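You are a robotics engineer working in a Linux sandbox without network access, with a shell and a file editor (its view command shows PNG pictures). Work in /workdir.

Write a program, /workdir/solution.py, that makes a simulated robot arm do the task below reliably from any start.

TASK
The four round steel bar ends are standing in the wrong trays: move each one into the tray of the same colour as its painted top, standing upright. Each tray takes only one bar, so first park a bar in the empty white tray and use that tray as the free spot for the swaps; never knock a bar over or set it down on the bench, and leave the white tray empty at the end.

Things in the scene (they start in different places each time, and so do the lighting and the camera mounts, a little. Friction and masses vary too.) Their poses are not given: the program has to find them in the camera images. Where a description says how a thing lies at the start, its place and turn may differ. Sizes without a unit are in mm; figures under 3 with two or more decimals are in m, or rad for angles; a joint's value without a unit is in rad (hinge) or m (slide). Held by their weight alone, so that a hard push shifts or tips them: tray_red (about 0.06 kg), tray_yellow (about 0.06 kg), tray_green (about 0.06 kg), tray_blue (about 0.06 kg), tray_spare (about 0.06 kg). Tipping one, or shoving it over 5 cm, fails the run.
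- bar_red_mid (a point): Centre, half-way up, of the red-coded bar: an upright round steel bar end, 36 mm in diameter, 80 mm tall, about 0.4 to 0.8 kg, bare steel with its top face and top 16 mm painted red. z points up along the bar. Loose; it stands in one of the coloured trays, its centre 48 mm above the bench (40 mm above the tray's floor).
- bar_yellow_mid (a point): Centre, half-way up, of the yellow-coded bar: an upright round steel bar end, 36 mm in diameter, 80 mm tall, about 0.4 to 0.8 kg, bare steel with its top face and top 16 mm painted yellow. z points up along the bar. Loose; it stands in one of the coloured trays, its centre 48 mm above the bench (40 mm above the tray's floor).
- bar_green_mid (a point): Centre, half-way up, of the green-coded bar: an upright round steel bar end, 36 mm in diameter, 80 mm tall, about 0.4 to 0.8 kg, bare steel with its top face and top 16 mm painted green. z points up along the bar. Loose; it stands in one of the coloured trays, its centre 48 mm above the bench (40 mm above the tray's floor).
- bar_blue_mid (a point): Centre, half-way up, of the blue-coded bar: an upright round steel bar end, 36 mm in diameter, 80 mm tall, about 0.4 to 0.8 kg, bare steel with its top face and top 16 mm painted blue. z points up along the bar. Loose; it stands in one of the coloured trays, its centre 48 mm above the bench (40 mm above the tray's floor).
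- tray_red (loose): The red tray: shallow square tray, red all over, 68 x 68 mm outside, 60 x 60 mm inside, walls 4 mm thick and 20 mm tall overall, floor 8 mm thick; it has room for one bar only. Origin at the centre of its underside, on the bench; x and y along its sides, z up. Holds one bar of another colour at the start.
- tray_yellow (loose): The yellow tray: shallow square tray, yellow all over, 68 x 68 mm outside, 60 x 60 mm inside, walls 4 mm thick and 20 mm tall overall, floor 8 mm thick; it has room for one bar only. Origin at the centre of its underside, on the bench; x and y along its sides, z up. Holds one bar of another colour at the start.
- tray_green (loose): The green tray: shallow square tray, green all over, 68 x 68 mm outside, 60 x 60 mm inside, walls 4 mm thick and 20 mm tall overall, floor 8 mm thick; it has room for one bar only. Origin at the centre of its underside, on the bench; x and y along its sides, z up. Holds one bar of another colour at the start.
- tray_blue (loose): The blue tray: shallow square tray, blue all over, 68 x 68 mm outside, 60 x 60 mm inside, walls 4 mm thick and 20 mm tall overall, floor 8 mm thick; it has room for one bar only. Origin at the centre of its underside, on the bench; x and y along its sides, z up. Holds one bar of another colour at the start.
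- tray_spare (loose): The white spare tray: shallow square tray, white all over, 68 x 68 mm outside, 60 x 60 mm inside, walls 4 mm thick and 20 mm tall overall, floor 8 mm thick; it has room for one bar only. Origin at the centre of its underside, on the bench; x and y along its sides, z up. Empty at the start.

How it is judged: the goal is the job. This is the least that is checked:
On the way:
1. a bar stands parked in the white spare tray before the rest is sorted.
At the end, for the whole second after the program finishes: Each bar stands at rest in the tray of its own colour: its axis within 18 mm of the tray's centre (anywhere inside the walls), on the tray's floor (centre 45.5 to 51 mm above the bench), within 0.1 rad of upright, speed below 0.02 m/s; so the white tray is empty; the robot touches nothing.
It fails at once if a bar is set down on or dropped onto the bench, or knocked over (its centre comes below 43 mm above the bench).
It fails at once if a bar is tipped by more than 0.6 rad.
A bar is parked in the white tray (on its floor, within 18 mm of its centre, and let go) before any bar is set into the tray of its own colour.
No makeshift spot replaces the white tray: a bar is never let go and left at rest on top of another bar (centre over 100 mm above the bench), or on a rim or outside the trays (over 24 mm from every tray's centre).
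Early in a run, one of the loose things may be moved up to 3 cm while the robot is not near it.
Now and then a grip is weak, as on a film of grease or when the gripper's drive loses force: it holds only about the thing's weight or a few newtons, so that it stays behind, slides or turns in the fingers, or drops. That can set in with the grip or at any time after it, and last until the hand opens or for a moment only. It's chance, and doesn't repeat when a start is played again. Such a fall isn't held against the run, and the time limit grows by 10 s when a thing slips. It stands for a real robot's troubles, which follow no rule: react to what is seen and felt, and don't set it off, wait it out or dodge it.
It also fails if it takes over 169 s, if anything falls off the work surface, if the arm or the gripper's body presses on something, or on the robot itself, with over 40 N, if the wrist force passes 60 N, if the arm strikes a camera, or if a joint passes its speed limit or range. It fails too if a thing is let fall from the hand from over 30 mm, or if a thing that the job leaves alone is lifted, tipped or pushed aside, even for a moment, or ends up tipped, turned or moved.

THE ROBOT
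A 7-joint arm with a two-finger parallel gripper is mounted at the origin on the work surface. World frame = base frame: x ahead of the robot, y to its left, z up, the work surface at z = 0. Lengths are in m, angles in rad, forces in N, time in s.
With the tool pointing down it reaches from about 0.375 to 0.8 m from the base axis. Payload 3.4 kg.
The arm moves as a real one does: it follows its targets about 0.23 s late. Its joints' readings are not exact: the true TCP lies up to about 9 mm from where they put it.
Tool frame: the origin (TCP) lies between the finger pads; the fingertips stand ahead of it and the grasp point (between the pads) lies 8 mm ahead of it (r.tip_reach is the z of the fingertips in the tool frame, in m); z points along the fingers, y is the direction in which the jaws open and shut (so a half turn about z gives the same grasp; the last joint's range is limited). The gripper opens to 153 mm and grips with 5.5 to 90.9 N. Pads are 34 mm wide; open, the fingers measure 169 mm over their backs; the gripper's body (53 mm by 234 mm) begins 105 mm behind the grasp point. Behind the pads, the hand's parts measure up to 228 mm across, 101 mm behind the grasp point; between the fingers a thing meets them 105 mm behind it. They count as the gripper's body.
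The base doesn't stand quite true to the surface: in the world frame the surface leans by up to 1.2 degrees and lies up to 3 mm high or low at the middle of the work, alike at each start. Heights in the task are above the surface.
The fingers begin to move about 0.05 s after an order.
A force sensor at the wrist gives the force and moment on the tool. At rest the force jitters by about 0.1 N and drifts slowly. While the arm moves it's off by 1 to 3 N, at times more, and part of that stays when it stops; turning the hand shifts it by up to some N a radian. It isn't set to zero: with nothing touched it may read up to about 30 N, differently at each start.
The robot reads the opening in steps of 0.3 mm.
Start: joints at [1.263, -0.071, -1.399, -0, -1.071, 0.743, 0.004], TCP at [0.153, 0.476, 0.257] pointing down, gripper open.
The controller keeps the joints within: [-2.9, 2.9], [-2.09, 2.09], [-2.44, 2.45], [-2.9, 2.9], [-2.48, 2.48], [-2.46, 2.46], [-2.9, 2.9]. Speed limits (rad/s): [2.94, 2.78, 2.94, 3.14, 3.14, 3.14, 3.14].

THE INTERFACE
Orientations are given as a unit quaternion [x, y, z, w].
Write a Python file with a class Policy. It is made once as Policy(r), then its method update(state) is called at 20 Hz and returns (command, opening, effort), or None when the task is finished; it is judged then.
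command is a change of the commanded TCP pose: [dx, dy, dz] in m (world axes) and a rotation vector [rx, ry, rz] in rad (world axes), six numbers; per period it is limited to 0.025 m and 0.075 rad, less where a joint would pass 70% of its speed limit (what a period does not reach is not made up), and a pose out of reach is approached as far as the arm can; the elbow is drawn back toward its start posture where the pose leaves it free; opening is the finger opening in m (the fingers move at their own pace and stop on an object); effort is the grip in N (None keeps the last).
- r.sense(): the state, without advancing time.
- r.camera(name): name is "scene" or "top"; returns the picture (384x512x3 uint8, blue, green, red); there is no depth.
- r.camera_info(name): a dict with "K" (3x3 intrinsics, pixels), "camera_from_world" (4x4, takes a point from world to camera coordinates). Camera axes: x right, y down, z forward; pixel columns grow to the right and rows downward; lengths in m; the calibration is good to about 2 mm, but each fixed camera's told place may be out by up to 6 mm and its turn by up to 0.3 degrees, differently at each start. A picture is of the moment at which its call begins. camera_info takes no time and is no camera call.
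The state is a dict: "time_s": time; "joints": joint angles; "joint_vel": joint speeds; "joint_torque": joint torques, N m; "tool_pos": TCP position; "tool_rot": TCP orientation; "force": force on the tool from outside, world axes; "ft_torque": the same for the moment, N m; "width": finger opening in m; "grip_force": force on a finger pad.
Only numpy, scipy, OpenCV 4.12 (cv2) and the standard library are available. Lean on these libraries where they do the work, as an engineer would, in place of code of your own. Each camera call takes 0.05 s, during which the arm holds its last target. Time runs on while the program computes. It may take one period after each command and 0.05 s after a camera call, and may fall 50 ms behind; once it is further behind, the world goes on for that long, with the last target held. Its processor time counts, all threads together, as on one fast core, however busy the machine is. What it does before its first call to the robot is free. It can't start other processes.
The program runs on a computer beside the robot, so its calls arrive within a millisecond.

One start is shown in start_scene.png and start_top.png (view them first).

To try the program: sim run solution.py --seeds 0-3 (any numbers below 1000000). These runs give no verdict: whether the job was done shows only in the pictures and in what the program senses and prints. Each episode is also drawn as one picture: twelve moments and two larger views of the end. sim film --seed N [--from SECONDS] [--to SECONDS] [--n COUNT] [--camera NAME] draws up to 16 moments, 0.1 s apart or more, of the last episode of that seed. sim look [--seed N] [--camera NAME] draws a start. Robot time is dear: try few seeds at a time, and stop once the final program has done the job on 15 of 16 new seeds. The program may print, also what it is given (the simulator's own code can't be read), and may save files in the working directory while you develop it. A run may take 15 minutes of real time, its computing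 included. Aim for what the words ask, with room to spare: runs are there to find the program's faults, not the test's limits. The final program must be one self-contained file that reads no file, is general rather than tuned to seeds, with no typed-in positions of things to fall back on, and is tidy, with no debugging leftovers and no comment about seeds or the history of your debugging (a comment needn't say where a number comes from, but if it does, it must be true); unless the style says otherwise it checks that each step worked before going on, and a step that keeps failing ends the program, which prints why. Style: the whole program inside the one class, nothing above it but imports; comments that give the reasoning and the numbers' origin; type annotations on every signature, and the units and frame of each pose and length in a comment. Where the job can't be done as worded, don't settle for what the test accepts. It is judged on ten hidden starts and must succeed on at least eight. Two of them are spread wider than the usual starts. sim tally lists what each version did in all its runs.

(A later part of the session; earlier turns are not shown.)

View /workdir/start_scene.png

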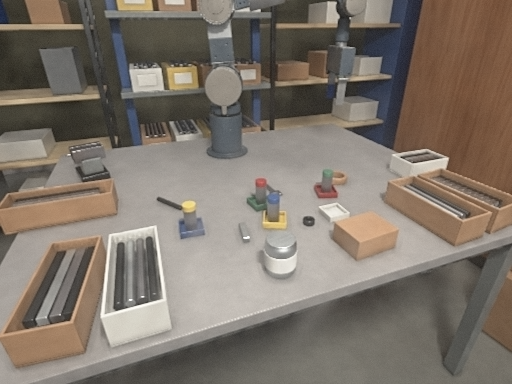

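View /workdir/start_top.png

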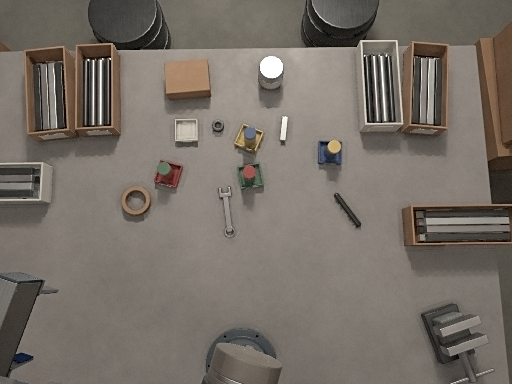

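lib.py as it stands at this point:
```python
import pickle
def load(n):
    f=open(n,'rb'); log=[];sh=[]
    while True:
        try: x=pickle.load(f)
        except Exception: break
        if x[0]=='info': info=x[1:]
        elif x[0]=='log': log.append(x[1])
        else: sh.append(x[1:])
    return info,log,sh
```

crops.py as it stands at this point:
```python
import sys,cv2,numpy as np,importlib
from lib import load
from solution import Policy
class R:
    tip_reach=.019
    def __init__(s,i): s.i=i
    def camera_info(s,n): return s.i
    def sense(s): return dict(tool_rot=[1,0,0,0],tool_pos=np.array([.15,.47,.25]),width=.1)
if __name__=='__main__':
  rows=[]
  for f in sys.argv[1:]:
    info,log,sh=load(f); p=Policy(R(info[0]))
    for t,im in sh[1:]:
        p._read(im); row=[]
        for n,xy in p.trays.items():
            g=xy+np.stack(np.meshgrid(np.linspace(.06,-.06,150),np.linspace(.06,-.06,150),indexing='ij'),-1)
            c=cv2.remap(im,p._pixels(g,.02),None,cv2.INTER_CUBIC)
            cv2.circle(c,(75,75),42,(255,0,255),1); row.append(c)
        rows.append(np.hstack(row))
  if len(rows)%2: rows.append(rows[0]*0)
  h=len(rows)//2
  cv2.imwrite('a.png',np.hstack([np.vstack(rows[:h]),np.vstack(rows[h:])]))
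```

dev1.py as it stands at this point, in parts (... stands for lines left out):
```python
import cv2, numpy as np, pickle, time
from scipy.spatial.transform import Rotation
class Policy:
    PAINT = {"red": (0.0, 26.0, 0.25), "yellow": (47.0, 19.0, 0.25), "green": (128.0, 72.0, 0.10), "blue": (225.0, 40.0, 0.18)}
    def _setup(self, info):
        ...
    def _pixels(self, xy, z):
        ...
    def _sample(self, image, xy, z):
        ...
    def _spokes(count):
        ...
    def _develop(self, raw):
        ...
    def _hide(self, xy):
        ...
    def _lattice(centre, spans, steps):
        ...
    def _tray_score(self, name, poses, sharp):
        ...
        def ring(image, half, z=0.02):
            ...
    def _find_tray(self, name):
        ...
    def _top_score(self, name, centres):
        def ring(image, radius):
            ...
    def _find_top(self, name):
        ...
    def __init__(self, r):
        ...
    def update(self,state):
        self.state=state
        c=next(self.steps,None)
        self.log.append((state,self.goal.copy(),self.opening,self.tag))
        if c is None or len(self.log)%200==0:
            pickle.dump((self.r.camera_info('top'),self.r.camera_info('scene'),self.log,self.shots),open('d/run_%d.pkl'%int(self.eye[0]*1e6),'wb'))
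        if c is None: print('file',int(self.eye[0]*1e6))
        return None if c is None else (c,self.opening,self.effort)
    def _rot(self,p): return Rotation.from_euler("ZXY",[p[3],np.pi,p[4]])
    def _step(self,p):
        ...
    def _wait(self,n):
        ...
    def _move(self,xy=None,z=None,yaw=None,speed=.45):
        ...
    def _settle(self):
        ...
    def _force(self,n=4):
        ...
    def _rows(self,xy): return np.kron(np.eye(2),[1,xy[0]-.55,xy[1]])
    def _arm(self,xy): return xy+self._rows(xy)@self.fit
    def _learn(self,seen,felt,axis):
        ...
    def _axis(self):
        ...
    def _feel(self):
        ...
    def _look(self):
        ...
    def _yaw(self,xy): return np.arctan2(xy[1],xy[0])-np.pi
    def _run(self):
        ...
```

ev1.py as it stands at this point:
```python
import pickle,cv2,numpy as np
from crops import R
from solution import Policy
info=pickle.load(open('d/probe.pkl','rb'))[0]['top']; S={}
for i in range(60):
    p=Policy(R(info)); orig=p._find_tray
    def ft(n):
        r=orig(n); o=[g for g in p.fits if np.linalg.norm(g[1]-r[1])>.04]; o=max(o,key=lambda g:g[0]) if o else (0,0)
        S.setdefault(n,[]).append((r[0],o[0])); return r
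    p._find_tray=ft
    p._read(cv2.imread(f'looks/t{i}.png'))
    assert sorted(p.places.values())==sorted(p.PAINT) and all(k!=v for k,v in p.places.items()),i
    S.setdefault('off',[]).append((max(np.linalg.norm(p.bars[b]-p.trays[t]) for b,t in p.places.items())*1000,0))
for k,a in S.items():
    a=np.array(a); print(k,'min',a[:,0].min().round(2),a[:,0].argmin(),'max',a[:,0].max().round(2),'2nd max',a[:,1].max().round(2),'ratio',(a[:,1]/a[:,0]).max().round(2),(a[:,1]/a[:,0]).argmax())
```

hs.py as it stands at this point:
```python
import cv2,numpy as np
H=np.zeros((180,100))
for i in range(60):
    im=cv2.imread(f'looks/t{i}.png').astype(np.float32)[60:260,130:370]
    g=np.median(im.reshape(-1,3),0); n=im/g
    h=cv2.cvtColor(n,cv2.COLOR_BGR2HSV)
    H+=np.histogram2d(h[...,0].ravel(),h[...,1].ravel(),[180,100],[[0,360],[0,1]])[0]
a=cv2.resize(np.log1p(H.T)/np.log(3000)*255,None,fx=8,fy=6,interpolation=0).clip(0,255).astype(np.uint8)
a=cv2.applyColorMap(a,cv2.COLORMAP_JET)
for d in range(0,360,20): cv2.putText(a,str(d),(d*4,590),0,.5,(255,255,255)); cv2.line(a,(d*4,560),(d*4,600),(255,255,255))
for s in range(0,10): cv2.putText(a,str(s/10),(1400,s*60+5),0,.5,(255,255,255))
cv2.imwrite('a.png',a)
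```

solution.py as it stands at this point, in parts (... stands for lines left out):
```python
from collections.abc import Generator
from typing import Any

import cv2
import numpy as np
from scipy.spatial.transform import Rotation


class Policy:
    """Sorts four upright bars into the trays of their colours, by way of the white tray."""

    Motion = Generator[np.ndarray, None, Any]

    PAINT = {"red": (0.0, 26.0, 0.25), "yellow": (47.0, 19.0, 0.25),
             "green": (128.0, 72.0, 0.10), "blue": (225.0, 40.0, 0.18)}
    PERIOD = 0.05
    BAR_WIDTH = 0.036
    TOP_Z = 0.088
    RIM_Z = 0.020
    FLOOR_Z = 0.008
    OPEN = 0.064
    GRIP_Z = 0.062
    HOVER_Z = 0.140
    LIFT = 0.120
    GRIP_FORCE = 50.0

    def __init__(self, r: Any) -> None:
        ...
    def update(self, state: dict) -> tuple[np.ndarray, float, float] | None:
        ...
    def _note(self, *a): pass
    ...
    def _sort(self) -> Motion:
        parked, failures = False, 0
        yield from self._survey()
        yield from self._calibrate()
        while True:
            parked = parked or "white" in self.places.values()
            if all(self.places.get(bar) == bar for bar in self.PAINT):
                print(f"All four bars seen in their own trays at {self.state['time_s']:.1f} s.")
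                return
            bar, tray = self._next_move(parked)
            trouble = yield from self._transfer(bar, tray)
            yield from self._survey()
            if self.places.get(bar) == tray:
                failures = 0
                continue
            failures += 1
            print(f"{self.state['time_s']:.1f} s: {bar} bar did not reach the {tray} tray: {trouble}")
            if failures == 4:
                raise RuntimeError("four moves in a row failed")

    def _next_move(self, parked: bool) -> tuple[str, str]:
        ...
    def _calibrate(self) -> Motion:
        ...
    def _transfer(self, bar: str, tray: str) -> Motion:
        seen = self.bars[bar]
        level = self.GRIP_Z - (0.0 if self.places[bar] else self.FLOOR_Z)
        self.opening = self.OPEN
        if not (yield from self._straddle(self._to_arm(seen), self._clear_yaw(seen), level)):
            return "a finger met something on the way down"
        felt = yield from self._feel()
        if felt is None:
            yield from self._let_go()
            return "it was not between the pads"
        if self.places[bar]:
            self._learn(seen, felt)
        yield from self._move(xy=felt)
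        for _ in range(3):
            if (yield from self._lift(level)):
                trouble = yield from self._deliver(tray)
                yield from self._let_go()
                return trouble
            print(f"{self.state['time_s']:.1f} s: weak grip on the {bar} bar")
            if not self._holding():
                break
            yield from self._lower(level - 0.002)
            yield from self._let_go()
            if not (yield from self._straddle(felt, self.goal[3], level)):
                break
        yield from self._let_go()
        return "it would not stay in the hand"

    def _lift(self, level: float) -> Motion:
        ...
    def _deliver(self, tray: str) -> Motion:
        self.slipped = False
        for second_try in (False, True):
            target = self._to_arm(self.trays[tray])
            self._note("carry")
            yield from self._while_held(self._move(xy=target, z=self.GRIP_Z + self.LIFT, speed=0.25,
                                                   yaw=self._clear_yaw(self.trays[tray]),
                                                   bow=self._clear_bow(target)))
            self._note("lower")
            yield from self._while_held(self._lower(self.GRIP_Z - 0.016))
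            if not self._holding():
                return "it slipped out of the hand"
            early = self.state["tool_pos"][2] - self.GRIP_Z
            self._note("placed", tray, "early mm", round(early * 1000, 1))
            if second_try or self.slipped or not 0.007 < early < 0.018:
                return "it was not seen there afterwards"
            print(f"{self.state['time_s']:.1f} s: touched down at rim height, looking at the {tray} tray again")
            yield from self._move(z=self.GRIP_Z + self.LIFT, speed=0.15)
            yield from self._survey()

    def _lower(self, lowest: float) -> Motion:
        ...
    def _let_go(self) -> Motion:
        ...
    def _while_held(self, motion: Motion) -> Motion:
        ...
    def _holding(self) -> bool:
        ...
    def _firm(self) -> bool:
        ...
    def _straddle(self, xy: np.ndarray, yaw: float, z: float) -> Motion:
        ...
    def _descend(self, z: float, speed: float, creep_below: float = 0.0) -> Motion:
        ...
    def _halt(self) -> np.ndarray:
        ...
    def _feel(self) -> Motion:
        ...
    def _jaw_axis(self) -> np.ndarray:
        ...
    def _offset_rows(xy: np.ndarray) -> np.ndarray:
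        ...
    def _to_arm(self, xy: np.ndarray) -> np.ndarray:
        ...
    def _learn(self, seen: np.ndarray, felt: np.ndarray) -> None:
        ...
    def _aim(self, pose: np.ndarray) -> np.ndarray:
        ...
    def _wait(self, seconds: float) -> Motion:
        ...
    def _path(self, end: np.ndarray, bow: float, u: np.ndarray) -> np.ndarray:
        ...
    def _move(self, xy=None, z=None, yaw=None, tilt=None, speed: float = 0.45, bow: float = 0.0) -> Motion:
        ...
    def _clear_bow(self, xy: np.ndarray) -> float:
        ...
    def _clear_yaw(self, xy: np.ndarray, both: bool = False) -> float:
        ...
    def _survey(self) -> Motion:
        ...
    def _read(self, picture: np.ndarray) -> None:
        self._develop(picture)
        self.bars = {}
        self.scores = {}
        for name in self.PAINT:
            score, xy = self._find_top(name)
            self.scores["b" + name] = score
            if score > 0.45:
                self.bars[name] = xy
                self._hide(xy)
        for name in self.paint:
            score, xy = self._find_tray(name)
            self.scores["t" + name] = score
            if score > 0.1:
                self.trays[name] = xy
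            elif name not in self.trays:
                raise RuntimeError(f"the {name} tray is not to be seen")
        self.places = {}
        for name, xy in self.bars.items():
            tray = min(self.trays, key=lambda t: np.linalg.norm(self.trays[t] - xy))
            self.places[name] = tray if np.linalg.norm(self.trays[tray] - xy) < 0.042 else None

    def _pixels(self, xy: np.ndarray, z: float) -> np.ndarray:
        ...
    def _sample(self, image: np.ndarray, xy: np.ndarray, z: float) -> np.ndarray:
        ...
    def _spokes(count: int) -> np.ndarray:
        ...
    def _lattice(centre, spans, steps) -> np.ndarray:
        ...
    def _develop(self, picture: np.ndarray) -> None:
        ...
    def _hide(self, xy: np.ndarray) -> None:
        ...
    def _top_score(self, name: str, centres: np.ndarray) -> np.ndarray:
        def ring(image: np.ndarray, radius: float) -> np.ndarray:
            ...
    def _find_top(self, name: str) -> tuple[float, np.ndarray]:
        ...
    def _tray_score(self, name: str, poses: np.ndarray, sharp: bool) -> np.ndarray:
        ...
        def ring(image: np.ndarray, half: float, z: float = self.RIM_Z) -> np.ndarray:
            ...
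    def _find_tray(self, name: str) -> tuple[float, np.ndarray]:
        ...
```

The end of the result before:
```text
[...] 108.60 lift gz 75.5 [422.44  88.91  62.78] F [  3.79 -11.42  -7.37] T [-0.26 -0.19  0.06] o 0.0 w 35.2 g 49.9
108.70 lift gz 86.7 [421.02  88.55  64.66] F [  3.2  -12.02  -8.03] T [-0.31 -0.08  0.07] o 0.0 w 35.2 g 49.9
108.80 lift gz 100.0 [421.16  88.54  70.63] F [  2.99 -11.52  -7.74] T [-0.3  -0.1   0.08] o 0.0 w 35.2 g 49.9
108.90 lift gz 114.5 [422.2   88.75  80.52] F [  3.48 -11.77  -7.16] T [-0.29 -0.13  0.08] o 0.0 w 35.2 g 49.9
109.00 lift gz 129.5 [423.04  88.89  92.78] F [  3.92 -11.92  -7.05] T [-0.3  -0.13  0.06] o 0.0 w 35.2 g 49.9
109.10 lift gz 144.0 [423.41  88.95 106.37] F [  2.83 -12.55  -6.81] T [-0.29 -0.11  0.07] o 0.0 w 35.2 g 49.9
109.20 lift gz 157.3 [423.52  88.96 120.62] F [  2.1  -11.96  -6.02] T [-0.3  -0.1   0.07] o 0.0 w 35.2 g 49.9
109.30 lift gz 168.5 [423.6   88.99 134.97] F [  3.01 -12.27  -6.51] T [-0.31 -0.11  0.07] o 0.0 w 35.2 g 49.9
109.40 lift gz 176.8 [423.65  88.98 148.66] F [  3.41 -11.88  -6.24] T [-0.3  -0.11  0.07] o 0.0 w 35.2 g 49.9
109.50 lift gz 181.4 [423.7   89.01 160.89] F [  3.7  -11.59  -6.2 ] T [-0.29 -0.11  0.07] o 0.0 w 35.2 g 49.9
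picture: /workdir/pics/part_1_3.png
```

```bash
cd /workdir; cat > ev2.py <<'E'
import glob,cv2,numpy as np
from lib import load
from crops import R
from solution import Policy
def variants(p,name,c):
    ring=lambda im,r:p._sample(im,c[:,None]+p._spokes(20)*r,.088)
    bl=np.hstack([ring(p.light,.005),ring(p.light,.0125)]).std(-1)
    col=ring(p.image,.009).mean(1,keepdims=True); d=lambda r:np.linalg.norm(ring(p.image,r)-col,axis=-1)
    pa=ring(p.paint[name],.007).mean(-1); L=lambda r:ring(p.light,r)
    e=np.tanh((d(.0205)-d(.0155))/.15); e2=np.tanh((d(.0197)-d(.0163))/.1)
    g=np.tanh(np.abs(L(.0195)-L(.0165))/.1)
    sp=np.sqrt(pa)
    return np.array([e.mean(-1)*pa-4*bl,e.mean(-1)*sp-4*bl,e2.mean(-1)*sp-4*bl,e2.mean(-1)*sp-2*bl,np.sort(e,-1)[:,:10].mean(-1)*sp-2*bl,(e+g).mean(-1)/2*sp-2*bl,np.sort(e+g,-1)[:,:10].mean(-1)/2*sp-2*bl])
A=[];B=[]
for f in sorted(glob.glob('d/run_*')):
    info,log,sh=load(f); p=Policy(R(info[0]))
    for t,im in sh:
        p._read(im)
        for n in p.bars:
            A.append(variants(p,n,p._lattice(p.bars[n],(2,2),(.0005,.0005))).max(1))
            plan = cv2.blur(p._sample(p.paint[n], p.grid, .088), (9, 9))
            c=p.grid[(plan>.4)&p.area]; c=c[np.linalg.norm(c-p.bars[n],axis=1)>.03]
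            if len(c): B.append(variants(p,n,c).max(1))
np.set_printoptions(precision=2,suppress=True)
print(np.sort(A,0)[[0,3,10]]);print(np.sort(B,0)[[-1,-4,-10]])
E
python3 ev2.py
```

```text
[[0.57 0.57 0.58 0.61 0.39 0.62 0.38]
 [0.58 0.58 0.59 0.63 0.4  0.63 0.41]
 [0.63 0.63 0.62 0.66 0.45 0.66 0.47]]
[[0.49 0.49 0.55 0.59 0.47 0.62 0.45]
 [0.46 0.46 0.49 0.56 0.44 0.54 0.37]
 [0.44 0.44 0.47 0.53 0.31 0.52 0.31]]
```

```bash
cd /workdir; cat > ev3.py <<'E'
import glob,cv2,numpy as np
from lib import load
from crops import R
from solution import Policy
A=[];B=[];C=[]
for f in sorted(glob.glob('d/run_*')):
    info,log,sh=load(f); p=Policy(R(info[0]))
    for t,im in sh:
        p._read(im)
        for n,xy in p.trays.items():
            pts=xy+p._spokes(16)[None]*np.array([.005,.010,.015,.020])[:,None,None]
            s=p._sample(p.light,pts,.012).std()
            if n=='white': continue
            if p.places.get(n)==n: A.append(s)
            elif n not in p.places.values(): B.append(s)
np.set_printoptions(precision=3,suppress=True)
print(np.sort(A)[:8],np.sort(B)[-8:],len(A),len(B))
E
python3 ev3.py
```

```text
[0.099 0.129 0.135 0.137 0.137 0.137 0.138 0.146] [0.036 0.036 0.038 0.038 0.041 0.041 0.043 0.046] 106 37
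```

```bash
cd /workdir; cat > solution.py <<'E'
from collections.abc import Generator, Sequence
from typing import Any

import cv2
import numpy as np
from scipy.spatial.transform import Rotation


class Policy:
    """Sorts four upright bars into the trays of their colours, by way of the white tray.

    The top camera finds bars and trays while the arm stands aside. Camera and arm can disagree
    by more than the 12 mm that a bar has to spare in a tray, so the pads feel for each bar before
    gripping it, and what they feel corrects the map from camera to arm. Each move is followed by
    a new look, and the next move is chosen from that look alone.

    Units are m, rad, s and N unless a comment says otherwise. All places are in the world frame,
    in one of two versions: "seen" (where the top camera puts them) or "arm" (what the arm reads
    when it is there). A pose is [x, y, z, yaw] of the TCP (arm), the tool pointing down and yaw
    being the heading of its x axis. A Motion is a generator that yields one command a period.
    """

    Motion = Generator[np.ndarray, None, Any]
    PERIOD = 0.05

    # Sizes from the task (m); heights are above the bench.
    BAR_WIDTH = 0.036
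    FLOOR_Z = 0.008
    RIM_Z = 0.020
    TOP_Z = 0.088

    # TCP heights (m, arm). The fingertips are 19 mm lower.
    GRIP_Z = 0.062  # grasp point 6 mm above the bar's middle, so that it hangs upright
    HOVER_Z = 0.140  # fingertips 33 mm over the bars
    CARRY_Z = 0.182  # a carried bar passes 40 mm over the others, in case it has slid

    OPEN = 0.064  # m; 14 mm to spare each side of a bar, yet hardly wider than a tray
    GRIP_FORCE = 70.0  # N; steel takes no harm, and the heaviest bar weighs 8 N
    TOUCH_FORCE = 3.5  # N; just over the 1 to 3 N that the sensor errs by in motion

    # Paint: middle of the hue band and its half width (degrees), and the saturation that counts
    # fully, chosen from pictures balanced on the grey bench. Yellow's band ends at cardboard's hue (28).
    PAINT = {"red": (0.0, 26.0, 0.25), "yellow": (47.0, 19.0, 0.25),
             "green": (128.0, 72.0, 0.10), "blue": (225.0, 40.0, 0.18)}

    def __init__(self, r: Any) -> None:
        cv2.setNumThreads(1)
        self.r = r
        # Places searched (m, seen): a 2 mm grid, of which `area` is about what the arm reaches ahead.
        self.grid = np.stack(np.meshgrid(np.arange(0.15, 0.88, 0.002), np.arange(-0.55, 0.55, 0.002),
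                                         indexing="ij"), -1)
        reach = np.linalg.norm(self.grid, axis=-1)
        self.area = (reach > 0.33) & (reach < 0.83) & (self.grid[..., 0] > 0.25)
        info = r.camera_info("top")
        self.projection = info["K"] @ info["camera_from_world"][:3]  # world (m) to pixels

        self.state = r.sense()
        axes = Rotation.from_quat(self.state["tool_rot"]).as_matrix()
        self.goal = np.array([*self.state["tool_pos"], np.arctan2(axes[1, 0], axes[0, 0])])  # commanded pose
        self.home = self.goal.copy()  # the start pose leaves the top camera's view free
        self.opening, self.effort = self.state["width"], self.GRIP_FORCE
        self.weakened = False  # the grip has sagged since the bar was lifted

        self.trays: dict[str, np.ndarray] = {}  # centre [x, y] (m, seen)
        self.bars: dict[str, np.ndarray] = {}  # axis [x, y] (m, seen)
        self.places: dict[str, str | None] = {}  # the tray each bar takes up; None on the bench
        self.seated: set[str] = set()  # the bars that are inside their tray's walls
        self._forget_offset()
        self.steps = self._sort()

    def update(self, state: dict[str, Any]) -> tuple[np.ndarray, float, float] | None:
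        self.state = state
        try:
            command = next(self.steps, None)
        except RuntimeError as reason:
            self._say(f"giving up: {reason}")
            return None
        return None if command is None else (command, self.opening, self.effort)

    def _say(self, text: str) -> None:
        print(f"{self.state['time_s']:5.1f} s  {text}")

    # ---------------------------------------------------------------- The job

    def _sort(self) -> Motion:
        yield from self._survey()
        yield from self._calibrate()
        parked, failures = False, 0
        while self._unsorted():
            bar, tray = self._next_move(parked)
            trouble = yield from self._transfer(bar, tray)
            yield from self._survey()
            if bar in self.seated and self.places[bar] == tray:
                off = np.linalg.norm(self.bars[bar] - self.trays[tray])
                self._say(f"{bar} bar stands in the {tray} tray, {off * 1000:.0f} mm off centre")
                parked, failures = parked or tray == "white", 0
            else:
                self._say(f"{bar} bar is not in the {tray} tray: {trouble or 'it was let go off its place'}")
                failures += 1
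                if failures == 4:
                    raise RuntimeError("four moves in a row failed")
        self._say("done: each bar is seen in its own tray")

    def _unsorted(self) -> list[str]:
        missing = [bar for bar in self.PAINT if bar not in self.bars]
        if missing:
            raise RuntimeError(f"the {missing[0]} bar is not seen standing anywhere within reach")
        return [bar for bar in self.bars if bar not in self.seated or self.places[bar] != bar]

    def _next_move(self, parked: bool) -> tuple[str, str]:
        """A bar and its tray: its own if that is free and a bar has been parked, or else the white one."""
        def is_free(tray: str, bar: str) -> bool:
            return all(place != tray for other, place in self.places.items() if other != bar)

        # Strays come first, then the shortest way to the white tray.
        bars = sorted(self._unsorted(),
                      key=lambda b: (b in self.seated, np.linalg.norm(self.bars[b] - self.trays["white"])))
        moves = [(bar, bar) for bar in bars if parked] + [(bar, "white") for bar in bars]
        for bar, tray in moves:
            if is_free(tray, bar):
                return bar, tray
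        raise RuntimeError("no tray is free")

    def _calibrate(self) -> Motion:
        """Feel one bar, then look again: the result only counts if the bar has stayed where it was.

        The bar farthest from the white tray is used and the nearest one is gripped next, so two
        points well apart are known before the first bar is set down.
        """
        for _ in range(3):
            bar = max(self._unsorted(), key=lambda b: np.linalg.norm(self.bars[b] - self.trays["white"]))
            seen = self.bars[bar]
            felt = yield from self._locate(bar, self.GRIP_Z)
            yield from self._let_go()
            yield from self._survey()
            if felt is not None and bar in self.bars and np.linalg.norm(self.bars[bar] - seen) < 0.004:
                return
            self._forget_offset()
        raise RuntimeError("no bar can be felt where the camera shows it")

    def _transfer(self, bar: str, tray: str) -> Motion:
        """Move a bar into a tray. Returns what went wrong, or None."""
        level = self.GRIP_Z - (0.0 if self.places[bar] else self.FLOOR_Z)  # TCP height (m, arm)
        felt = yield from self._locate(bar, level)
        if felt is None:
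            yield from self._let_go()
            return "the pads did not find it where it was seen"
        yield from self._move(xy=felt)
        trouble = "it would not stay in the hand"
        for _ in range(3):
            if (yield from self._lift(level)):
                trouble = yield from self._deliver(tray)
                break
            # It is still over the spot it came from: put it back and grip afresh.
            self._say(f"weak grip on the {bar} bar while lifting")
            yield from self._while_held(self._lower(level - 0.002))
            if not self._holding():
                break
            yield from self._let_go()
            if not (yield from self._straddle(level)):
                break
        yield from self._let_go()
        return trouble

    def _lift(self, level: float) -> Motion:
        """Grip and lift from TCP height `level` (m, arm). Stops and returns False if the hold is poor."""
        yield from self._wait(0.25)
        empty = self.state["force"][2]
        self.opening, self.effort = 0.0, self.GRIP_FORCE
        yield from self._wait(0.45)
        loads = []
        for command in self._move(z=self.CARRY_Z, speed=0.15):
            yield command
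            rise = self.state["tool_pos"][2] - level
            if rise > 0.005:
                loads.append(empty - self.state["force"][2])
            # The lightest bar weighs 3.9 N, so under 1.5 N it has stayed behind. Only the first
            # 40 mm are judged, as the sensor's zero wanders while the arm moves.
            stayed = len(loads) >= 3 and np.mean(loads[-3:]) < 1.5 and rise < 0.04
            if stayed or not self._firm():
                yield self._halt()
                yield from self._wait(0.15)
                return False
        return True

    def _deliver(self, tray: str) -> Motion:
        """Carry the held bar to a tray and stand it on the floor. Returns what went wrong, or None."""
        self.weakened = False
        for looked_again in (False, True):
            target = self._to_arm(self.trays[tray])
            yield from self._while_held(self._move(xy=target, z=self.CARRY_Z, yaw=self._clear_yaw(self.trays[tray]),
                                                   speed=0.25, bow=self._clear_bow(target)))
            yield from self._while_held(self._lower(self.GRIP_Z - 0.016))
            if not self._holding():
                return "it slipped out of the hand"
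            # Touchdown on a floor came within about 4 mm of the pick height in trials; the rim is
            # 12 mm higher. A bar that has slid lands early too, and is best let go at once.
            early = self.state["tool_pos"][2] - self.GRIP_Z
            if looked_again or self.weakened or not 0.007 < early < 0.018:
                break
            self._say(f"touched down at rim height, looking at the {tray} tray again")
            yield from self._move(z=self.CARRY_Z, speed=0.15)
            yield from self._survey()
        return None

    def _lower(self, lowest: float) -> Motion:
        """Lower the held bar until it touches, but not below TCP height `lowest` (m, arm)."""
        # A bar can slide 45 mm in the pads before it falls out, so contact may come that early.
        if self.goal[2] > self.GRIP_Z + 0.055:
            yield from self._move(z=self.GRIP_Z + 0.055, speed=0.15)
            yield from self._wait(0.2)
        yield from self._descend(lowest, 0.025, creep_below=self.GRIP_Z + 0.008)
        yield from self._wait(0.2)

    def _let_go(self) -> Motion:
        self.opening = self.OPEN
        yield from self._wait(0.35)

    def _while_held(self, motion: Motion) -> Motion:
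        """Run a motion only as long as the bar is in the hand."""
        while self._holding():
            if not self._firm() and not self.weakened:
                self.weakened = True
                self._say("the grip is sagging")
            command = next(motion, None)
            if command is None:
                return
            yield command

    def _holding(self) -> bool:
        return self.state["width"] > self.BAR_WIDTH - 0.006

    def _firm(self) -> bool:
        # A sound grip read within 1 % of the effort in trials; bars slid at up to 88 % of it.
        return self._holding() and self.state["grip_force"] > 0.95 * self.GRIP_FORCE

    # ---------------------------------------------------------------- Touch

    def _locate(self, bar: str, level: float) -> Motion:
        """Put the pads around a bar at TCP height `level` (m, arm) and feel where it is.

        Returns its axis [x, y] (m, arm), or None. The pads only tell the place along the jaws, so
        where the map is unsure by over 2.5 mm the hand turns a quarter and feels a second time.
        """
        seen = self.bars[bar]
        rows = self._offset_rows(seen)
        doubt = np.sqrt(np.linalg.eigvalsh(rows @ self.offset_cov @ rows.T).max())
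        turns = (np.pi / 4, -np.pi / 4) if doubt > 0.0025 else (0.0,)
        yaw = self._clear_yaw(seen, turns)
        # Up to 84 mm: 24 mm each side, for the camera's and the arm's stated errors together.
        self.opening = opening = np.clip(self.BAR_WIDTH + 0.016 + 5 * doubt, self.OPEN, 0.084)
        felt = self._to_arm(seen)
        yield from self._move(xy=felt, z=self.HOVER_Z, yaw=yaw + turns[0])
        if not (yield from self._straddle(level)):
            return None
        for index, turn in enumerate(turns):
            if index:
                self.opening = opening
                yield from self._move(xy=felt, yaw=yaw + turn)
                yield from self._wait(0.45)
            felt = yield from self._feel()
            if felt is None or (bar in self.seated and not self._learn(seen, felt)):
                return None
        return felt

    def _straddle(self, level: float) -> Motion:
        """Lower the open fingers around a bar to TCP height `level` (m, arm); False if one lands on it."""
        # The fingertips pass the bar's top at `brink`, give or take the 14 mm that the arm's
        # error and the bench's lean can add up to. That stretch is taken slowly.
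        brink = level - self.GRIP_Z + self.TOP_Z + self.r.tip_reach
        if self.goal[2] > brink + 0.014:
            yield from self._move(z=brink + 0.014)
            yield from self._wait(0.15)
        if (yield from self._descend(brink - 0.016, 0.025)):
            return False
        yield from self._move(z=level, speed=0.08)
        yield from self._wait(0.4)
        return True

    def _descend(self, z: float, speed: float, creep_below: float = 0.0) -> Motion:
        """Go down to TCP height `z` (m, arm) at `speed` (m/s); stop and return True on contact.

        The arm is stiff and late: contact at 12 mm/s pressed with 19 N in trials. So `speed` is
        kept to about twice that, and drops to 12 mm/s under the height `creep_below` (m, arm).
        """
        recent = [self.state["force"][2]]
        while self.goal[2] > z:
            step = (speed if self.goal[2] > creep_below else 0.012) * self.PERIOD
            yield self._aim(self.goal - [0, 0, step, 0])
            if self.state["force"][2] - np.median(recent[-20:]) > self.TOUCH_FORCE:
                yield self._halt()
                return True
            recent.append(self.state["force"][2])
        return False

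    def _feel(self) -> Motion:
        """Close gently until a pad touches. Returns the bar's place [x, y] (m, arm), or None."""
        self.effort = 5.5  # the gripper's least
        moments = []
        while self.opening > self.BAR_WIDTH - 0.008:
            moments.append(self.state["ft_torque"])
            self.opening -= 0.0015  # 30 mm/s: the fingers' lag then nudges a bar by about 1 mm
            yield np.zeros(6)
            if self.state["grip_force"] > 0.1:
                width = self.state["width"]
                self.opening = width + 0.003
                if width < self.BAR_WIDTH - 0.002:  # only the edge of a pad has caught it
                    return None
                # The touching pad is pushed outward, to the side the bar is off to. The wrist's
                # moment shows that push with less noise than its force does.
                moment = self.state["ft_torque"] - np.median(moments[-6:], axis=0)
                side = np.sign(self._jaw_axis() @ [-moment[1], moment[0]])
                return self.state["tool_pos"][:2] + self._jaw_axis() * side * max(width - self.BAR_WIDTH, 0) / 2
        return None

    def _jaw_axis(self) -> np.ndarray:
        """Unit vector [x, y] (world) along which the jaws move."""
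        return np.array([np.sin(self.goal[3]), -np.cos(self.goal[3])])

    # ---------------------------------------------------------------- From camera to arm

    def _forget_offset(self) -> None:
        """Start the map afresh. Its terms: shift x and y (m), scale, turn (rad), stretch and shear."""
        # The spreads are of the size of the stated errors: 9 mm in the arm, 6 mm and 0.3 degrees in the camera.
        self.offset = np.zeros(6)
        self.offset_cov = np.diag([0.010, 0.010, 0.010, 0.008, 0.005, 0.005]) ** 2

    def _offset_rows(self, xy: np.ndarray) -> np.ndarray:
        """How the map's terms shift the place `xy` (m, seen); 0.55 m ahead is about mid reach."""
        x, y = xy[0] - 0.55, xy[1]
        return np.array([[1, 0, x, -y, x, y], [0, 1, y, x, -y, x]])

    def _to_arm(self, xy: np.ndarray) -> np.ndarray:
        """The place `xy` (m, seen) as the arm reads it (m, arm)."""
        return xy + self._offset_rows(xy) @ self.offset

    def _learn(self, seen: np.ndarray, felt: np.ndarray) -> bool:
        """Kalman update from a bar's place as seen and as felt (m), along the jaws only.

        A miss of over four spreads means that the bar has moved or the map is wrong: the map is
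        then dropped and False returned.
        """
        row = self._jaw_axis() @ self._offset_rows(seen)
        miss = self._jaw_axis() @ (felt - self._to_arm(seen))
        variance = row @ self.offset_cov @ row + 0.0015 ** 2  # half a pixel on the bench
        if miss ** 2 > 16 * variance:
            self._forget_offset()
            return False
        gain = self.offset_cov @ row / variance
        self.offset = self.offset + gain * miss
        self.offset_cov = self.offset_cov - np.outer(gain, row @ self.offset_cov)
        return True

    # ---------------------------------------------------------------- Motion

    def _aim(self, pose: np.ndarray) -> np.ndarray:
        """The command that makes `pose` (m and rad, arm) the commanded pose."""
        change, self.goal = pose - self.goal, pose
        return np.r_[change[:3], 0.0, 0.0, change[3]]

    def _halt(self) -> np.ndarray:
        """Bring the commanded height back to the arm, by no more than one period's command allows."""
        lag = np.clip(self.state["tool_pos"][2] - self.goal[2], -0.02, 0.02)
        return self._aim(self.goal + [0, 0, lag, 0])

    def _wait(self, seconds: float) -> Motion:
        for _ in range(round(seconds / self.PERIOD)):
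            yield np.zeros(6)

    def _path(self, end: np.ndarray, bow: float, shares: np.ndarray) -> np.ndarray:
        """Poses (m and rad, arm) at `shares` of the way to the pose `end`.

        The way swings round the base, so it stays within reach, and bulges sideways by `bow`
        times the distance between its ends.
        """
        ends = np.array([self.goal, end])
        ends[:, :2] = np.c_[np.hypot(ends[:, 0], ends[:, 1]), np.arctan2(ends[:, 1], ends[:, 0])]
        poses = ends[0] + shares[:, None] * (ends[1] - ends[0])
        poses[:, :2] = poses[:, :1] * np.c_[np.cos(poses[:, 1]), np.sin(poses[:, 1])]
        chord = end[:2] - self.goal[:2]
        poses[:, :2] += np.outer(4 * shares * (1 - shares), bow * chord[::-1] * [-1, 1])
        return poses

    def _move(self, xy: np.ndarray | None = None, z: float | None = None, yaw: float | None = None,
              speed: float = 0.45, bow: float = 0.0) -> Motion:
        """Ease to the given parts of a pose (m and rad, arm), at no more than about `speed` (m/s)."""
        end = self.goal.copy()
        for index, value in ((slice(2), xy), (2, z), (3, yaw)):
            if value is not None:
                end[index] = value
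        points = self._path(end, bow, np.linspace(0, 1, 21))[:, :3]
        length = np.linalg.norm(np.diff(points, axis=0), axis=1).sum()
        # The cubic ease peaks at 1.5 times its mean speed and accelerates by 6 length / time^2,
        # here held to 1.5 m/s^2. 0.45 m/s and 1.35 rad/s are 90 % of what a command may ask.
        seconds = max(1.5 * length / speed, 1.5 * abs(end[3] - self.goal[3]) / 1.35, np.sqrt(6 * length / 1.5))
        u = np.linspace(0, 1, int(seconds / self.PERIOD) + 2)[1:]
        for pose in self._path(end, bow, u * u * (3 - 2 * u)):
            yield self._aim(pose)

    def _clear_yaw(self, xy: np.ndarray, turns: Sequence[float] = (0.0,)) -> float:
        """The yaw (rad) with the least clutter behind the fingers at `xy` (m, seen), for all `turns` from it."""
        # The last joint reads zero at the bearing less pi, and is kept within a quarter turn of that.
        twists = np.linspace(-1, 1, 13) * (np.pi / 2 - max(turns))
        yaws = np.arctan2(xy[1], xy[0]) - np.pi + twists
        behind = np.array([-0.09, -0.075, -0.06, 0.06, 0.075, 0.09])[:, None]  # m along the jaws, past the tray
        cost = 0.01 * np.abs(twists)
        for turn in turns:
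            jaws = np.stack([np.sin(yaws + turn), -np.cos(yaws + turn)], -1)
            cost += self._sample(self.clutter + 1 - self.visible, xy + jaws[:, None] * behind, 0.07).mean(-1)
        return yaws[cost.argmin()]

    def _clear_bow(self, xy: np.ndarray) -> float:
        """The bow that takes a load to `xy` (m, arm) over the barest bench, where a fall does least harm."""
        costs = {0.0: np.inf}
        for bow in np.linspace(-0.4, 0.4, 17):
            path = self._path(np.r_[xy, self.goal[2:]], bow, np.linspace(0, 1, 40))[:, :2]
            reach = np.linalg.norm(path, axis=1)
            if reach.min() > 0.385 and reach.max() < 0.74:  # inside the arm's 0.375 to 0.8 m
                under = self._sample(self.clutter, path[1:, None] + self._spokes(8) * 0.025, self.RIM_Z).mean(-1)
                over_bar = sum(np.linalg.norm(path[1:] - bar, axis=1) < 0.06 for bar in self.bars.values())
                costs[bow] = np.linalg.norm(np.diff(path, axis=0), axis=1) @ (0.1 + under + over_bar)
        return min(costs, key=costs.get)

    # ---------------------------------------------------------------- Sight

    def _survey(self) -> Motion:
        """Clear the bars, swing out of the top camera's view and look."""
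        if self.goal[2] < self.HOVER_Z:
            yield from self._move(z=self.HOVER_Z, speed=0.2)
        yield from self._move(xy=self.home[:2], z=self.home[2], yaw=self.home[3])
        yield from self._wait(0.1)
        self._read(self.r.camera("top"))

    def _read(self, picture: np.ndarray) -> None:
        """Find the bars, then the trays in what the bars leave visible, and pair them up."""
        self._develop(picture)
        self.bars = {}
        for name in self.PAINT:
            score, xy = self._find_top(name)
            if score > 0.4:  # true tops scored 0.55 and more in trials
                self.bars[name] = xy
                self._hide(xy)
        for name in self.paint:
            score, xy = self._find_tray(name)
            known = self.trays.get(name)
            if known is None:
                if score < 0.25:  # true trays scored 0.55 and more in trials
                    raise RuntimeError(f"the {name} tray is not to be seen")
                self.trays[name] = xy
            elif score >= 0.25:
                # A bar and its shadow can pull the fit by 10 mm, so under a bar only a larger shift counts.
                taken = any(np.linalg.norm(bar - xy) < 0.042 for bar in self.bars.values())
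                if not taken or np.linalg.norm(xy - known) > 0.012:
                    self.trays[name] = xy
        self.places, self.seated = {}, set()
        for name, xy in self.bars.items():
            off, tray = min((np.linalg.norm(centre - xy), tray) for tray, centre in self.trays.items())
            # A bar is at most 17 mm off centre inside the walls, and at least 52 mm outside them.
            self.places[name] = tray if off < 0.042 else None
            if off < 0.020:
                self.seated.add(name)

    def _develop(self, picture: np.ndarray) -> None:
        """Make the per-pixel maps. Dividing by the bench's colour takes out the light's tint and level."""
        image = picture.astype(np.float32)
        bench = np.median(self._sample(image, self.grid[::4, ::4], 0.0)[self.area[::4, ::4]], axis=0)
        self.image = image / bench
        hue, saturation, _ = cv2.split(cv2.cvtColor(self.image, cv2.COLOR_BGR2HSV))
        self.paint = {}  # 0 to 1: how much a pixel is of each colour
        for name, (middle, spread, full) in self.PAINT.items():
            off = np.abs((hue - middle + 180) % 360 - 180)
            self.paint[name] = np.clip(2 - 2 * off / spread, 0, 1) * np.clip((saturation - 0.02) / full, 0, 1)
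        # White is colourless and brighter than the bench around it (61 pixels, over two trays wide).
        weakest = picture.min(axis=2)
        brighter = weakest / (cv2.medianBlur(weakest, 61).astype(np.float32) + 1) - 1
        self.paint["white"] = np.clip(brighter / 0.15, 0, 1) * np.clip(2 - saturation / 0.12, 0, 1)
        # Logarithms make an edge count the same in light and in shade.
        self.light = np.log(cv2.cvtColor(self.image, cv2.COLOR_BGR2GRAY) + 0.05)
        self.pale = np.log(self.image.min(axis=2) + 0.05)  # low on any paint
        self.clutter = cv2.blur(np.abs(cv2.Laplacian(self.light, cv2.CV_32F)), (5, 5))  # low on bare bench
        self.visible = np.ones_like(self.light)  # 0 where a bar is in the way

    def _hide(self, xy: np.ndarray) -> None:
        """Mark the outline of the bar at `xy` (m, seen), 3 mm wider for the blur of its colour."""
        circle = xy + self._spokes(16) * 0.021
        outline = np.vstack([self._pixels(circle, self.TOP_Z), self._pixels(circle, self.RIM_Z)])
        cv2.fillConvexPoly(self.visible, cv2.convexHull(outline.round().astype(np.int32)), 0.0)

    def _find_top(self, name: str) -> tuple[float, np.ndarray]:
        """Score and centre [x, y] (m, seen) of the best disc of this paint at the height of the bars' tops."""
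        painted = cv2.blur(self._sample(self.paint[name], self.grid, self.TOP_Z), (9, 9)) > 0.4
        centres = self.grid[painted & self.area][:30000]  # cv2.remap takes under 32767 rows
        if name in self.trays and self._is_bare(self.trays[name]):
            # An empty tray's floor can pass for a top of its colour. The tray spans about 12 pixels each way.
            away = self._pixels(centres, self.TOP_Z) - self._pixels(self.trays[name], self.RIM_Z)
            centres = centres[np.linalg.norm(away, axis=1) > 12]
        if not len(centres):
            return 0.0, np.zeros(2)
        centres = self._lattice(centres[self._top_score(name, centres).argmax()], (4, 4), (0.0004, 0.0004))
        score = self._top_score(name, centres)
        return score.max(), centres[score.argmax()]

    def _is_bare(self, xy: np.ndarray) -> bool:
        """Whether the floor of the tray at `xy` (m, seen) is evenly lit, as it is with no bar on it."""
        floor = xy + self._spokes(16) * np.array([0.005, 0.010, 0.015, 0.020])[:, None, None]
        return self._sample(self.light, floor, 0.012).std() < 0.065  # trials: bare under 0.05, taken about 0.1 or more

    def _top_score(self, name: str, centres: np.ndarray) -> np.ndarray:
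        """Up to 1 for each of `centres` (m, seen): an even patch of the paint, with an edge all round at 18 mm."""
        def ring(image: np.ndarray, radius: float) -> np.ndarray:
            return self._sample(image, centres[:, None] + self._spokes(20) * radius, self.TOP_Z)

        blotch = np.hstack([ring(self.light, 0.005), ring(self.light, 0.0125)]).std(-1)
        colour = ring(self.image, 0.009).mean(1, keepdims=True)
        outside, inside = (np.linalg.norm(ring(self.image, radius) - colour, axis=-1) for radius in (0.0205, 0.0155))
        return np.tanh((outside - inside) / 0.15).mean(-1) * ring(self.paint[name], 0.007).mean(-1) - 4 * blotch

    def _find_tray(self, name: str) -> tuple[float, np.ndarray]:
        """Score and centre [x, y] (m, seen) of a tray, from ever finer searches over [x, y, turn]."""
        if name in self.trays:  # it may have been moved by 30 mm
            starts = [self._lattice([*self.trays[name], 0], (9, 9, 3), (0.004, 0.004, np.pi / 14))]
        else:  # the five best tray-sized (35 cells) blobs of its colour
            plan = self._sample(self.paint[name] * self.visible, self.grid, self.RIM_Z)
            blob = cv2.blur(plan, (35, 35)) - cv2.blur(plan, (55, 55))
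            peak = (blob == cv2.dilate(blob, np.ones((21, 21), np.uint8))) & self.area
            starts = [self._lattice([*xy, 0], (5, 5, 4), (0.003, 0.003, np.pi / 18))
                      for xy in self.grid[peak][np.argsort(-blob[peak])[:5]]]
        fits = []
        for poses in starts:
            score = self._tray_score(name, poses, edges=name == "white")
            for counts, steps in (((6, 6, 4), (0.002, 0.002, 0.08)), ((2, 2, 2), (0.0006, 0.0006, 0.025))):
                poses = self._lattice(poses[score.argmax()], counts, steps)
                score = self._tray_score(name, poses, edges=True)
            xy = poses[score.argmax(), :2]
            # The floor must be of the colour too, which rules out rings and the corners of bins.
            floor = self._lattice(xy, (3, 3), (0.007, 0.007))[None]
            shown = self._sample(self.visible, floor, self.FLOOR_Z)
            filled = (self._sample(self.paint[name], floor, self.FLOOR_Z) * shown).sum() / max(shown.sum(), 1)
            fits.append((score.max() * filled, xy))
        return max(fits, key=lambda fit: fit[0])

    def _tray_score(self, name: str, poses: np.ndarray, edges: bool) -> np.ndarray:
        """How well a tray fits at each of `poses` [x, y, turn] (m and rad, seen).

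        Colour tells which tray it is but is blurred; with `edges`, the sharper brightness steps on
        both sides of the rim (30 to 34 mm from the centre) count too.
        """
        angle = poses[:, 2:] + np.arange(4) * np.pi / 2
        normal = np.stack([np.cos(angle), np.sin(angle)], -1)[:, :, None]
        square = (normal + normal[..., ::-1] * [-1, 1] * np.linspace(-0.85, 0.85, 8)[:, None]).reshape(-1, 32, 2)

        def ring(image: np.ndarray, half: float, z: float = self.RIM_Z) -> np.ndarray:
            return self._sample(image, poses[:, None, :2] + square * half, z)

        wall_z = (self.FLOOR_Z + self.RIM_Z) / 2
        score = ring(self.paint[name], 0.028, wall_z) - ring(self.paint[name], 0.041, wall_z)
        if edges:
            rim = ring(self.light, 0.032)
            # The shade inside the rim is what tells the white tray from a solid white lid.
            score += (1.0 if name == "white" else 0.5) * np.tanh((rim - ring(self.light, 0.0275)) / 0.2)
            if name in ("white", "yellow"):  # these rims are brighter than the bench, the others darker
                score += np.tanh((rim - ring(self.light, 0.0365)) / 0.3)
            else:
                score += 0.5 * np.tanh((ring(self.pale, 0.0365) - ring(self.pale, 0.032)) / 0.3)
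        shown = ring(self.visible, 0.03)
        return (score * shown).sum(-1) / np.maximum(shown.sum(-1), 20)  # a mostly hidden outline counts less

    def _pixels(self, xy: np.ndarray, z: float) -> np.ndarray:
        """Top camera pixels [column, row] of the places `xy` at height `z` (m, seen)."""
        p = self.projection
        uvw = xy @ p[:, :2].T + (p[:, 2] * z + p[:, 3])
        return (uvw[..., :2] / uvw[..., 2:]).astype(np.float32)

    def _sample(self, image: np.ndarray, xy: np.ndarray, z: float) -> np.ndarray:
        """The image's values at a table of places `xy` at height `z` (m, seen)."""
        return cv2.remap(image, self._pixels(xy, z), None, cv2.INTER_LINEAR)

    @staticmethod
    def _spokes(count: int) -> np.ndarray:
        """Unit vectors [x, y] evenly round a circle."""
        angle = np.arange(count) * 2 * np.pi / count
        return np.stack([np.cos(angle), np.sin(angle)], -1)

    @staticmethod
    def _lattice(centre: Sequence[float], counts: Sequence[int], steps: Sequence[float]) -> np.ndarray:
        """All points up to `counts` `steps` either side of `centre`, in its units and frame."""
        axes = [c + np.arange(-n, n + 1) * step for c, n, step in zip(centre, counts, steps)]
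        return np.stack(np.meshgrid(*axes), -1).reshape(-1, len(axes))
E
cat > wrap.txt <<'E'


import pickle
Base = Policy
class Policy(Base):
    def __init__(s, r):
        super().__init__(r); s.n=0
        s.name='d/run_%d.pkl'%int(abs(s.projection[0,3])*1e3+1); print(s.name); s.f=open(s.name,'wb')
        pickle.dump(('info',r.camera_info('top'),r.camera_info('scene')),s.f)
    def _learn(s,seen,felt):
        print('      miss %.1f'%(1000*s._jaw_axis()@(felt-s._to_arm(seen)))); return super()._learn(seen,felt)
    def _read(s,p):
        pickle.dump(('shot',s.state['time_s'],p),s.f); s.f.flush(); super()._read(p)
        print('      %.1f'%s.state['time_s'],s.places)
    def _deliver(s,tray):
        s.n+=1; k=0
        if s.n==1: s.trays[tray]=s.trays[tray]+[.018,.012]
        g=super()._deliver(tray); p0=s.goal[:2].copy(); L=np.linalg.norm(s.trays[tray]-p0)
        while True:
            try: c=next(g)
            except StopIteration as e: return e.value
            if s.n==3 and np.linalg.norm(s.goal[:2]-p0)>L*.55:
                k+=1; s.opening=.039 if k<5 else 0
            yield c
    def update(s,st):
        c=super().update(st)
        pickle.dump(('log',(st,s.goal.copy(),s.opening,'')),s.f); s.f.flush()
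        return c
E
cat > ev4.py <<'E'
import glob,pickle,cv2,numpy as np
from lib import load
from crops import R
from solution import Policy
info=pickle.load(open('d/probe.pkl','rb'))[0]['top']; S={}
class P(Policy):
    def _find_tray(s,n):
        r=super()._find_tray(n); S.setdefault('t'+n,[]).append(r[0]); return r
    def _find_top(s,n):
        r=super()._find_top(n); S.setdefault('b'+n,[]).append(r[0]); return r
for i in range(len(glob.glob('looks/*'))):
    p=P(R(info)); p._read(cv2.imread(f'looks/t{i}.png'))
    if not(sorted(p.places.values(),key=str)==sorted(p.PAINT) and all(k!=v for k,v in p.places.items()) and len(p.seated)==4): print('BAD',i)
print({k:(round(float(min(v)),2),int(np.argmin(v))) for k,v in S.items()}); S.clear()
for f in sorted(glob.glob('d/run_*')):
    info,log,sh=load(f); p=P(R(info[0]))
    for t,im in sh:
        p._read(im)
        if len(p.seated)<4: print(f,t,p.places)
print({k:round(float(min(v)),2) for k,v in S.items()})
E
python3 ev4.py; cat solution.py wrap.txt > fault.py; sim run fault.py --seeds 9-10
```

```text
{'bred': (0.74, 26), 'byellow': (0.75, 39), 'bgreen': (0.55, 18), 'bblue': (0.65, 4), 'tred': (1.18, 49), 'tyellow': (0.92, 39), 'tgreen': (0.57, 41), 'tblue': (1.07, 33), 'twhite': (1.52, 55)}
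{'bred': 0.58, 'byellow': 0.69, 'bgreen': 0.57, 'bblue': 0.58, 'tred': 1.2, 'tyellow': 1.07, 'tgreen': 1.22, 'tblue': 1.17, 'twhite': 0.64}
seed 9: ran (100.81 s, 1.46 s of it while the program computed)
  peaks (forces smoothed over 0.04 s; joint_speed as a share of its limit): {'wrist_N': 12.38, 'joint_speed': 0.42}
  printed:
    d/run_327356.pkl
          0.1 {'red': 'blue', 'yellow': 'green', 'green': 'red', 'blue': 'yellow'}
          miss -6.9
          miss -3.5
          15.8 {'red': 'blue', 'yellow': 'green', 'green': 'red', 'blue': 'yellow'}
          miss -0.5
          miss 5.2
     26.3 s  weak grip on the blue bar while lifting
     26.3 s  the grip is sagging
     33.7 s  touched down at rim height, looking at the white tray again
          36.9 {'red': 'blue', 'yellow': 'green', 'green': 'red'}
          47.5 {'red': 'blue', 'yellow': 'green', 'green': 'red', 'blue': 'white'}
     47.5 s  blue bar stands in the white tray, 2 mm off centre
          miss 0.4
          65.3 {'red': 'blue', 'yellow': 'yellow', 'green': 'red', 'blue': 'white'}
     65.3 s  yellow bar stands in the yellow tray, 0 mm off centre
          miss 0.7
     75.3 s  the grip is sagging
          79.0 {'red': 'blue', 'yellow': 'yellow', 'green': 'green', 'blue': 'white'}
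     79.0 s  green bar is not in the green tray: it slipped out of the hand
          89.1 {'red': 'blue', 'yellow': 'yellow', 'green': 'green', 'blue': 'white'}
     89.1 s  green bar is not in the green tray: the pads did not find it where it was seen
          99.3 {'red': 'blue', 'yellow': 'yellow', 'blue': 'white'}
     99.3 s  green bar is not in the green tray: the pads did not find it where it was seen
     99.3 s  giving up: the green bar is not seen standing anywhere within reach
seed 10: ran (72.6 s, 1.2 s of it while the program computed)
  peaks (forces smoothed over 0.04 s; joint_speed as a share of its limit): {'wrist_N': 19.41, 'joint_speed': 0.43}
  printed:
    d/run_316014.pkl
          0.1 {'red': 'green', 'yellow': 'blue', 'green': 'red', 'blue': 'yellow'}
          miss -4.9
          miss 5.7
          14.7 {'red': 'green', 'yellow': 'blue', 'green': 'red', 'blue': 'yellow'}
          miss 1.0
          miss 4.7
     30.5 s  touched down at rim height, looking at the white tray again
          33.2 {'red': 'green', 'green': 'red', 'blue': 'yellow'}
          42.4 {'red': 'green', 'yellow': 'white', 'green': 'red', 'blue': 'yellow'}
     42.4 s  yellow bar stands in the white tray, 2 mm off centre
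          miss 2.1
          59.9 {'red': 'green', 'yellow': 'white', 'green': 'red', 'blue': 'blue'}
     59.9 s  blue bar stands in the blue tray, 5 mm off centre
          miss 1.8
     68.1 s  the grip is sagging
          71.1 {'red': 'green', 'green': 'red', 'blue': 'blue'}
     71.1 s  yellow bar is not in the yellow tray: it slipped out of the hand
     71.1 s  giving up: the yellow bar is not seen standing anywhere within reach
seed 9 drawn, picture: /workdir/pics/film_14_9.png
seed 10 drawn, picture: /workdir/pics/film_14_10.png
2 run
```

```bash
cd /workdir; python3 -c "
import cv2,numpy as np,glob
from lib import load
a=load('d/run_327356.pkl')[2]; b=load('d/run_316014.pkl')[2]
T=[cv2.resize(x[1][90:260,120:390],None,fx=3,fy=3,interpolation=cv2.INTER_CUBIC) for x in a[-3:]+b[-1:]]
cv2.imwrite('a.png',np.vstack([np.hstack(T[:2]),np.hstack(T[2:])]))"; sim film --seed 10 --from 68 --to 69.1 --n 12; sim film --seed 9 --from 75 --to 99 --n 12
```

View /workdir/a.png

```text
picture: /workdir/pics/part_2_10.png
picture: /workdir/pics/part_3_9.png
```

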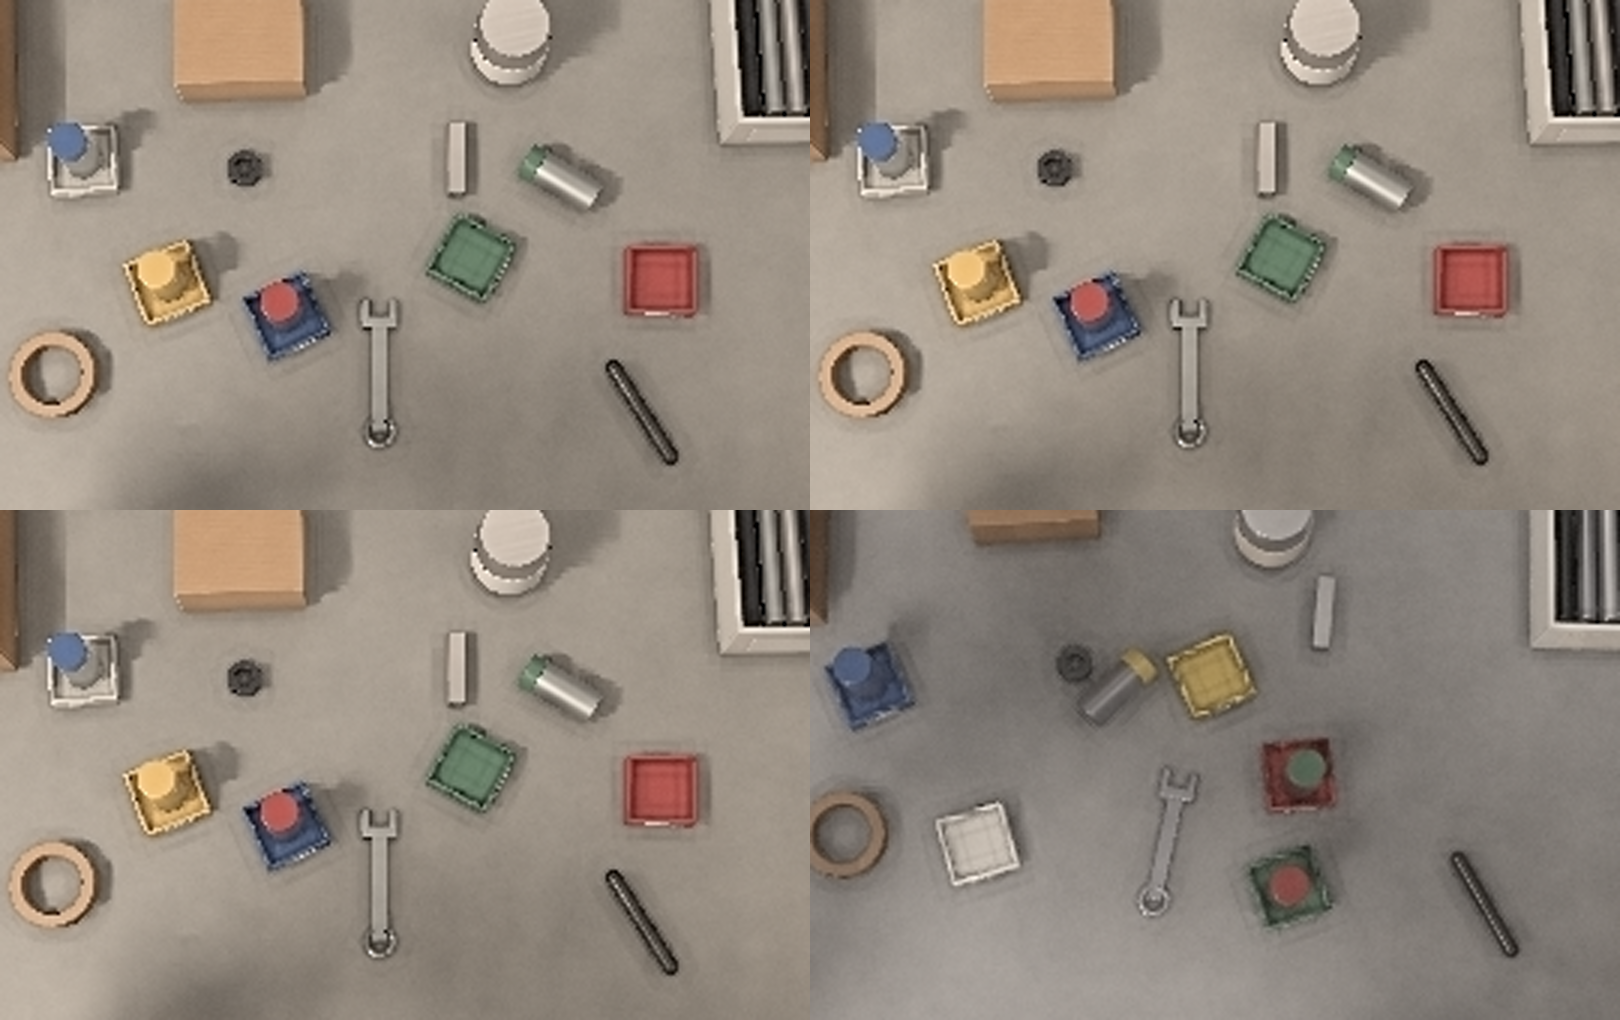

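```bash
cd /workdir; cat > ev5.py <<'E'
import numpy as np,glob
from lib import load
from crops import R
from solution import Policy
info,log,sh=load('d/run_327356.pkl'); p=Policy(R(info[0]))
for t,im in sh:
    p._read(im); xy=p.trays['green']; s,b=p._find_top('green')
    fl=xy + p._spokes(16) * np.array([0.005, 0.010, 0.015, 0.020])[:, None, None]
    print(round(t),xy.round(4),p._sample(p.light,fl,.012).std().round(3),round(s,2),np.linalg.norm(p._pixels(b,.088)-p._pixels(xy,.02)).round(1))
A=[];B=[]
for f in sorted(glob.glob('d/run_*')):
    info,log,sh=load(f); p=Policy(R(info[0]))
    for t,im in sh:
        p._read(im)
        for n,xy in p.trays.items():
            if n=='white' or ('327356' in f and n=='green'): continue
            s=[p._sample(p.light,xy+p._spokes(16)*np.array(r)[:,None,None],z).std() for r,z in (([.005,.01,.015,.02],.012),([.004,.008,.012,.016],.012),([.004,.008,.012,.016],.008))]
            if p.places.get(n)==n: A.append(s)
            elif n not in p.places.values(): B.append(s)
print(np.sort(A,0)[:3].round(3),np.sort(B,0)[-3:].round(3))
E
python3 ev5.py
```

```text
0 [ 0.5682 -0.1704] 0.33 0.83 44.4
16 [ 0.5682 -0.1704] 0.344 0.85 44.2
37 [ 0.5682 -0.1704] 0.346 0.87 44.2
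47 [ 0.5682 -0.1704] 0.345 0.86 44.2
65 [ 0.5682 -0.171 ] 0.029 0.87 44.0
79 [ 0.5554 -0.1218] 0.092 0.48 10.5
89 [ 0.5648 -0.1018] 0.027 -0.06 33.3
99 [ 0.5608 -0.1004] 0.03 0.04 12.4
[[0.1   0.08  0.082]
 [0.12  0.109 0.106]
 [0.122 0.111 0.109]] [[0.041 0.03  0.029]
 [0.046 0.031 0.03 ]
 [0.048 0.034 0.03 ]]
```

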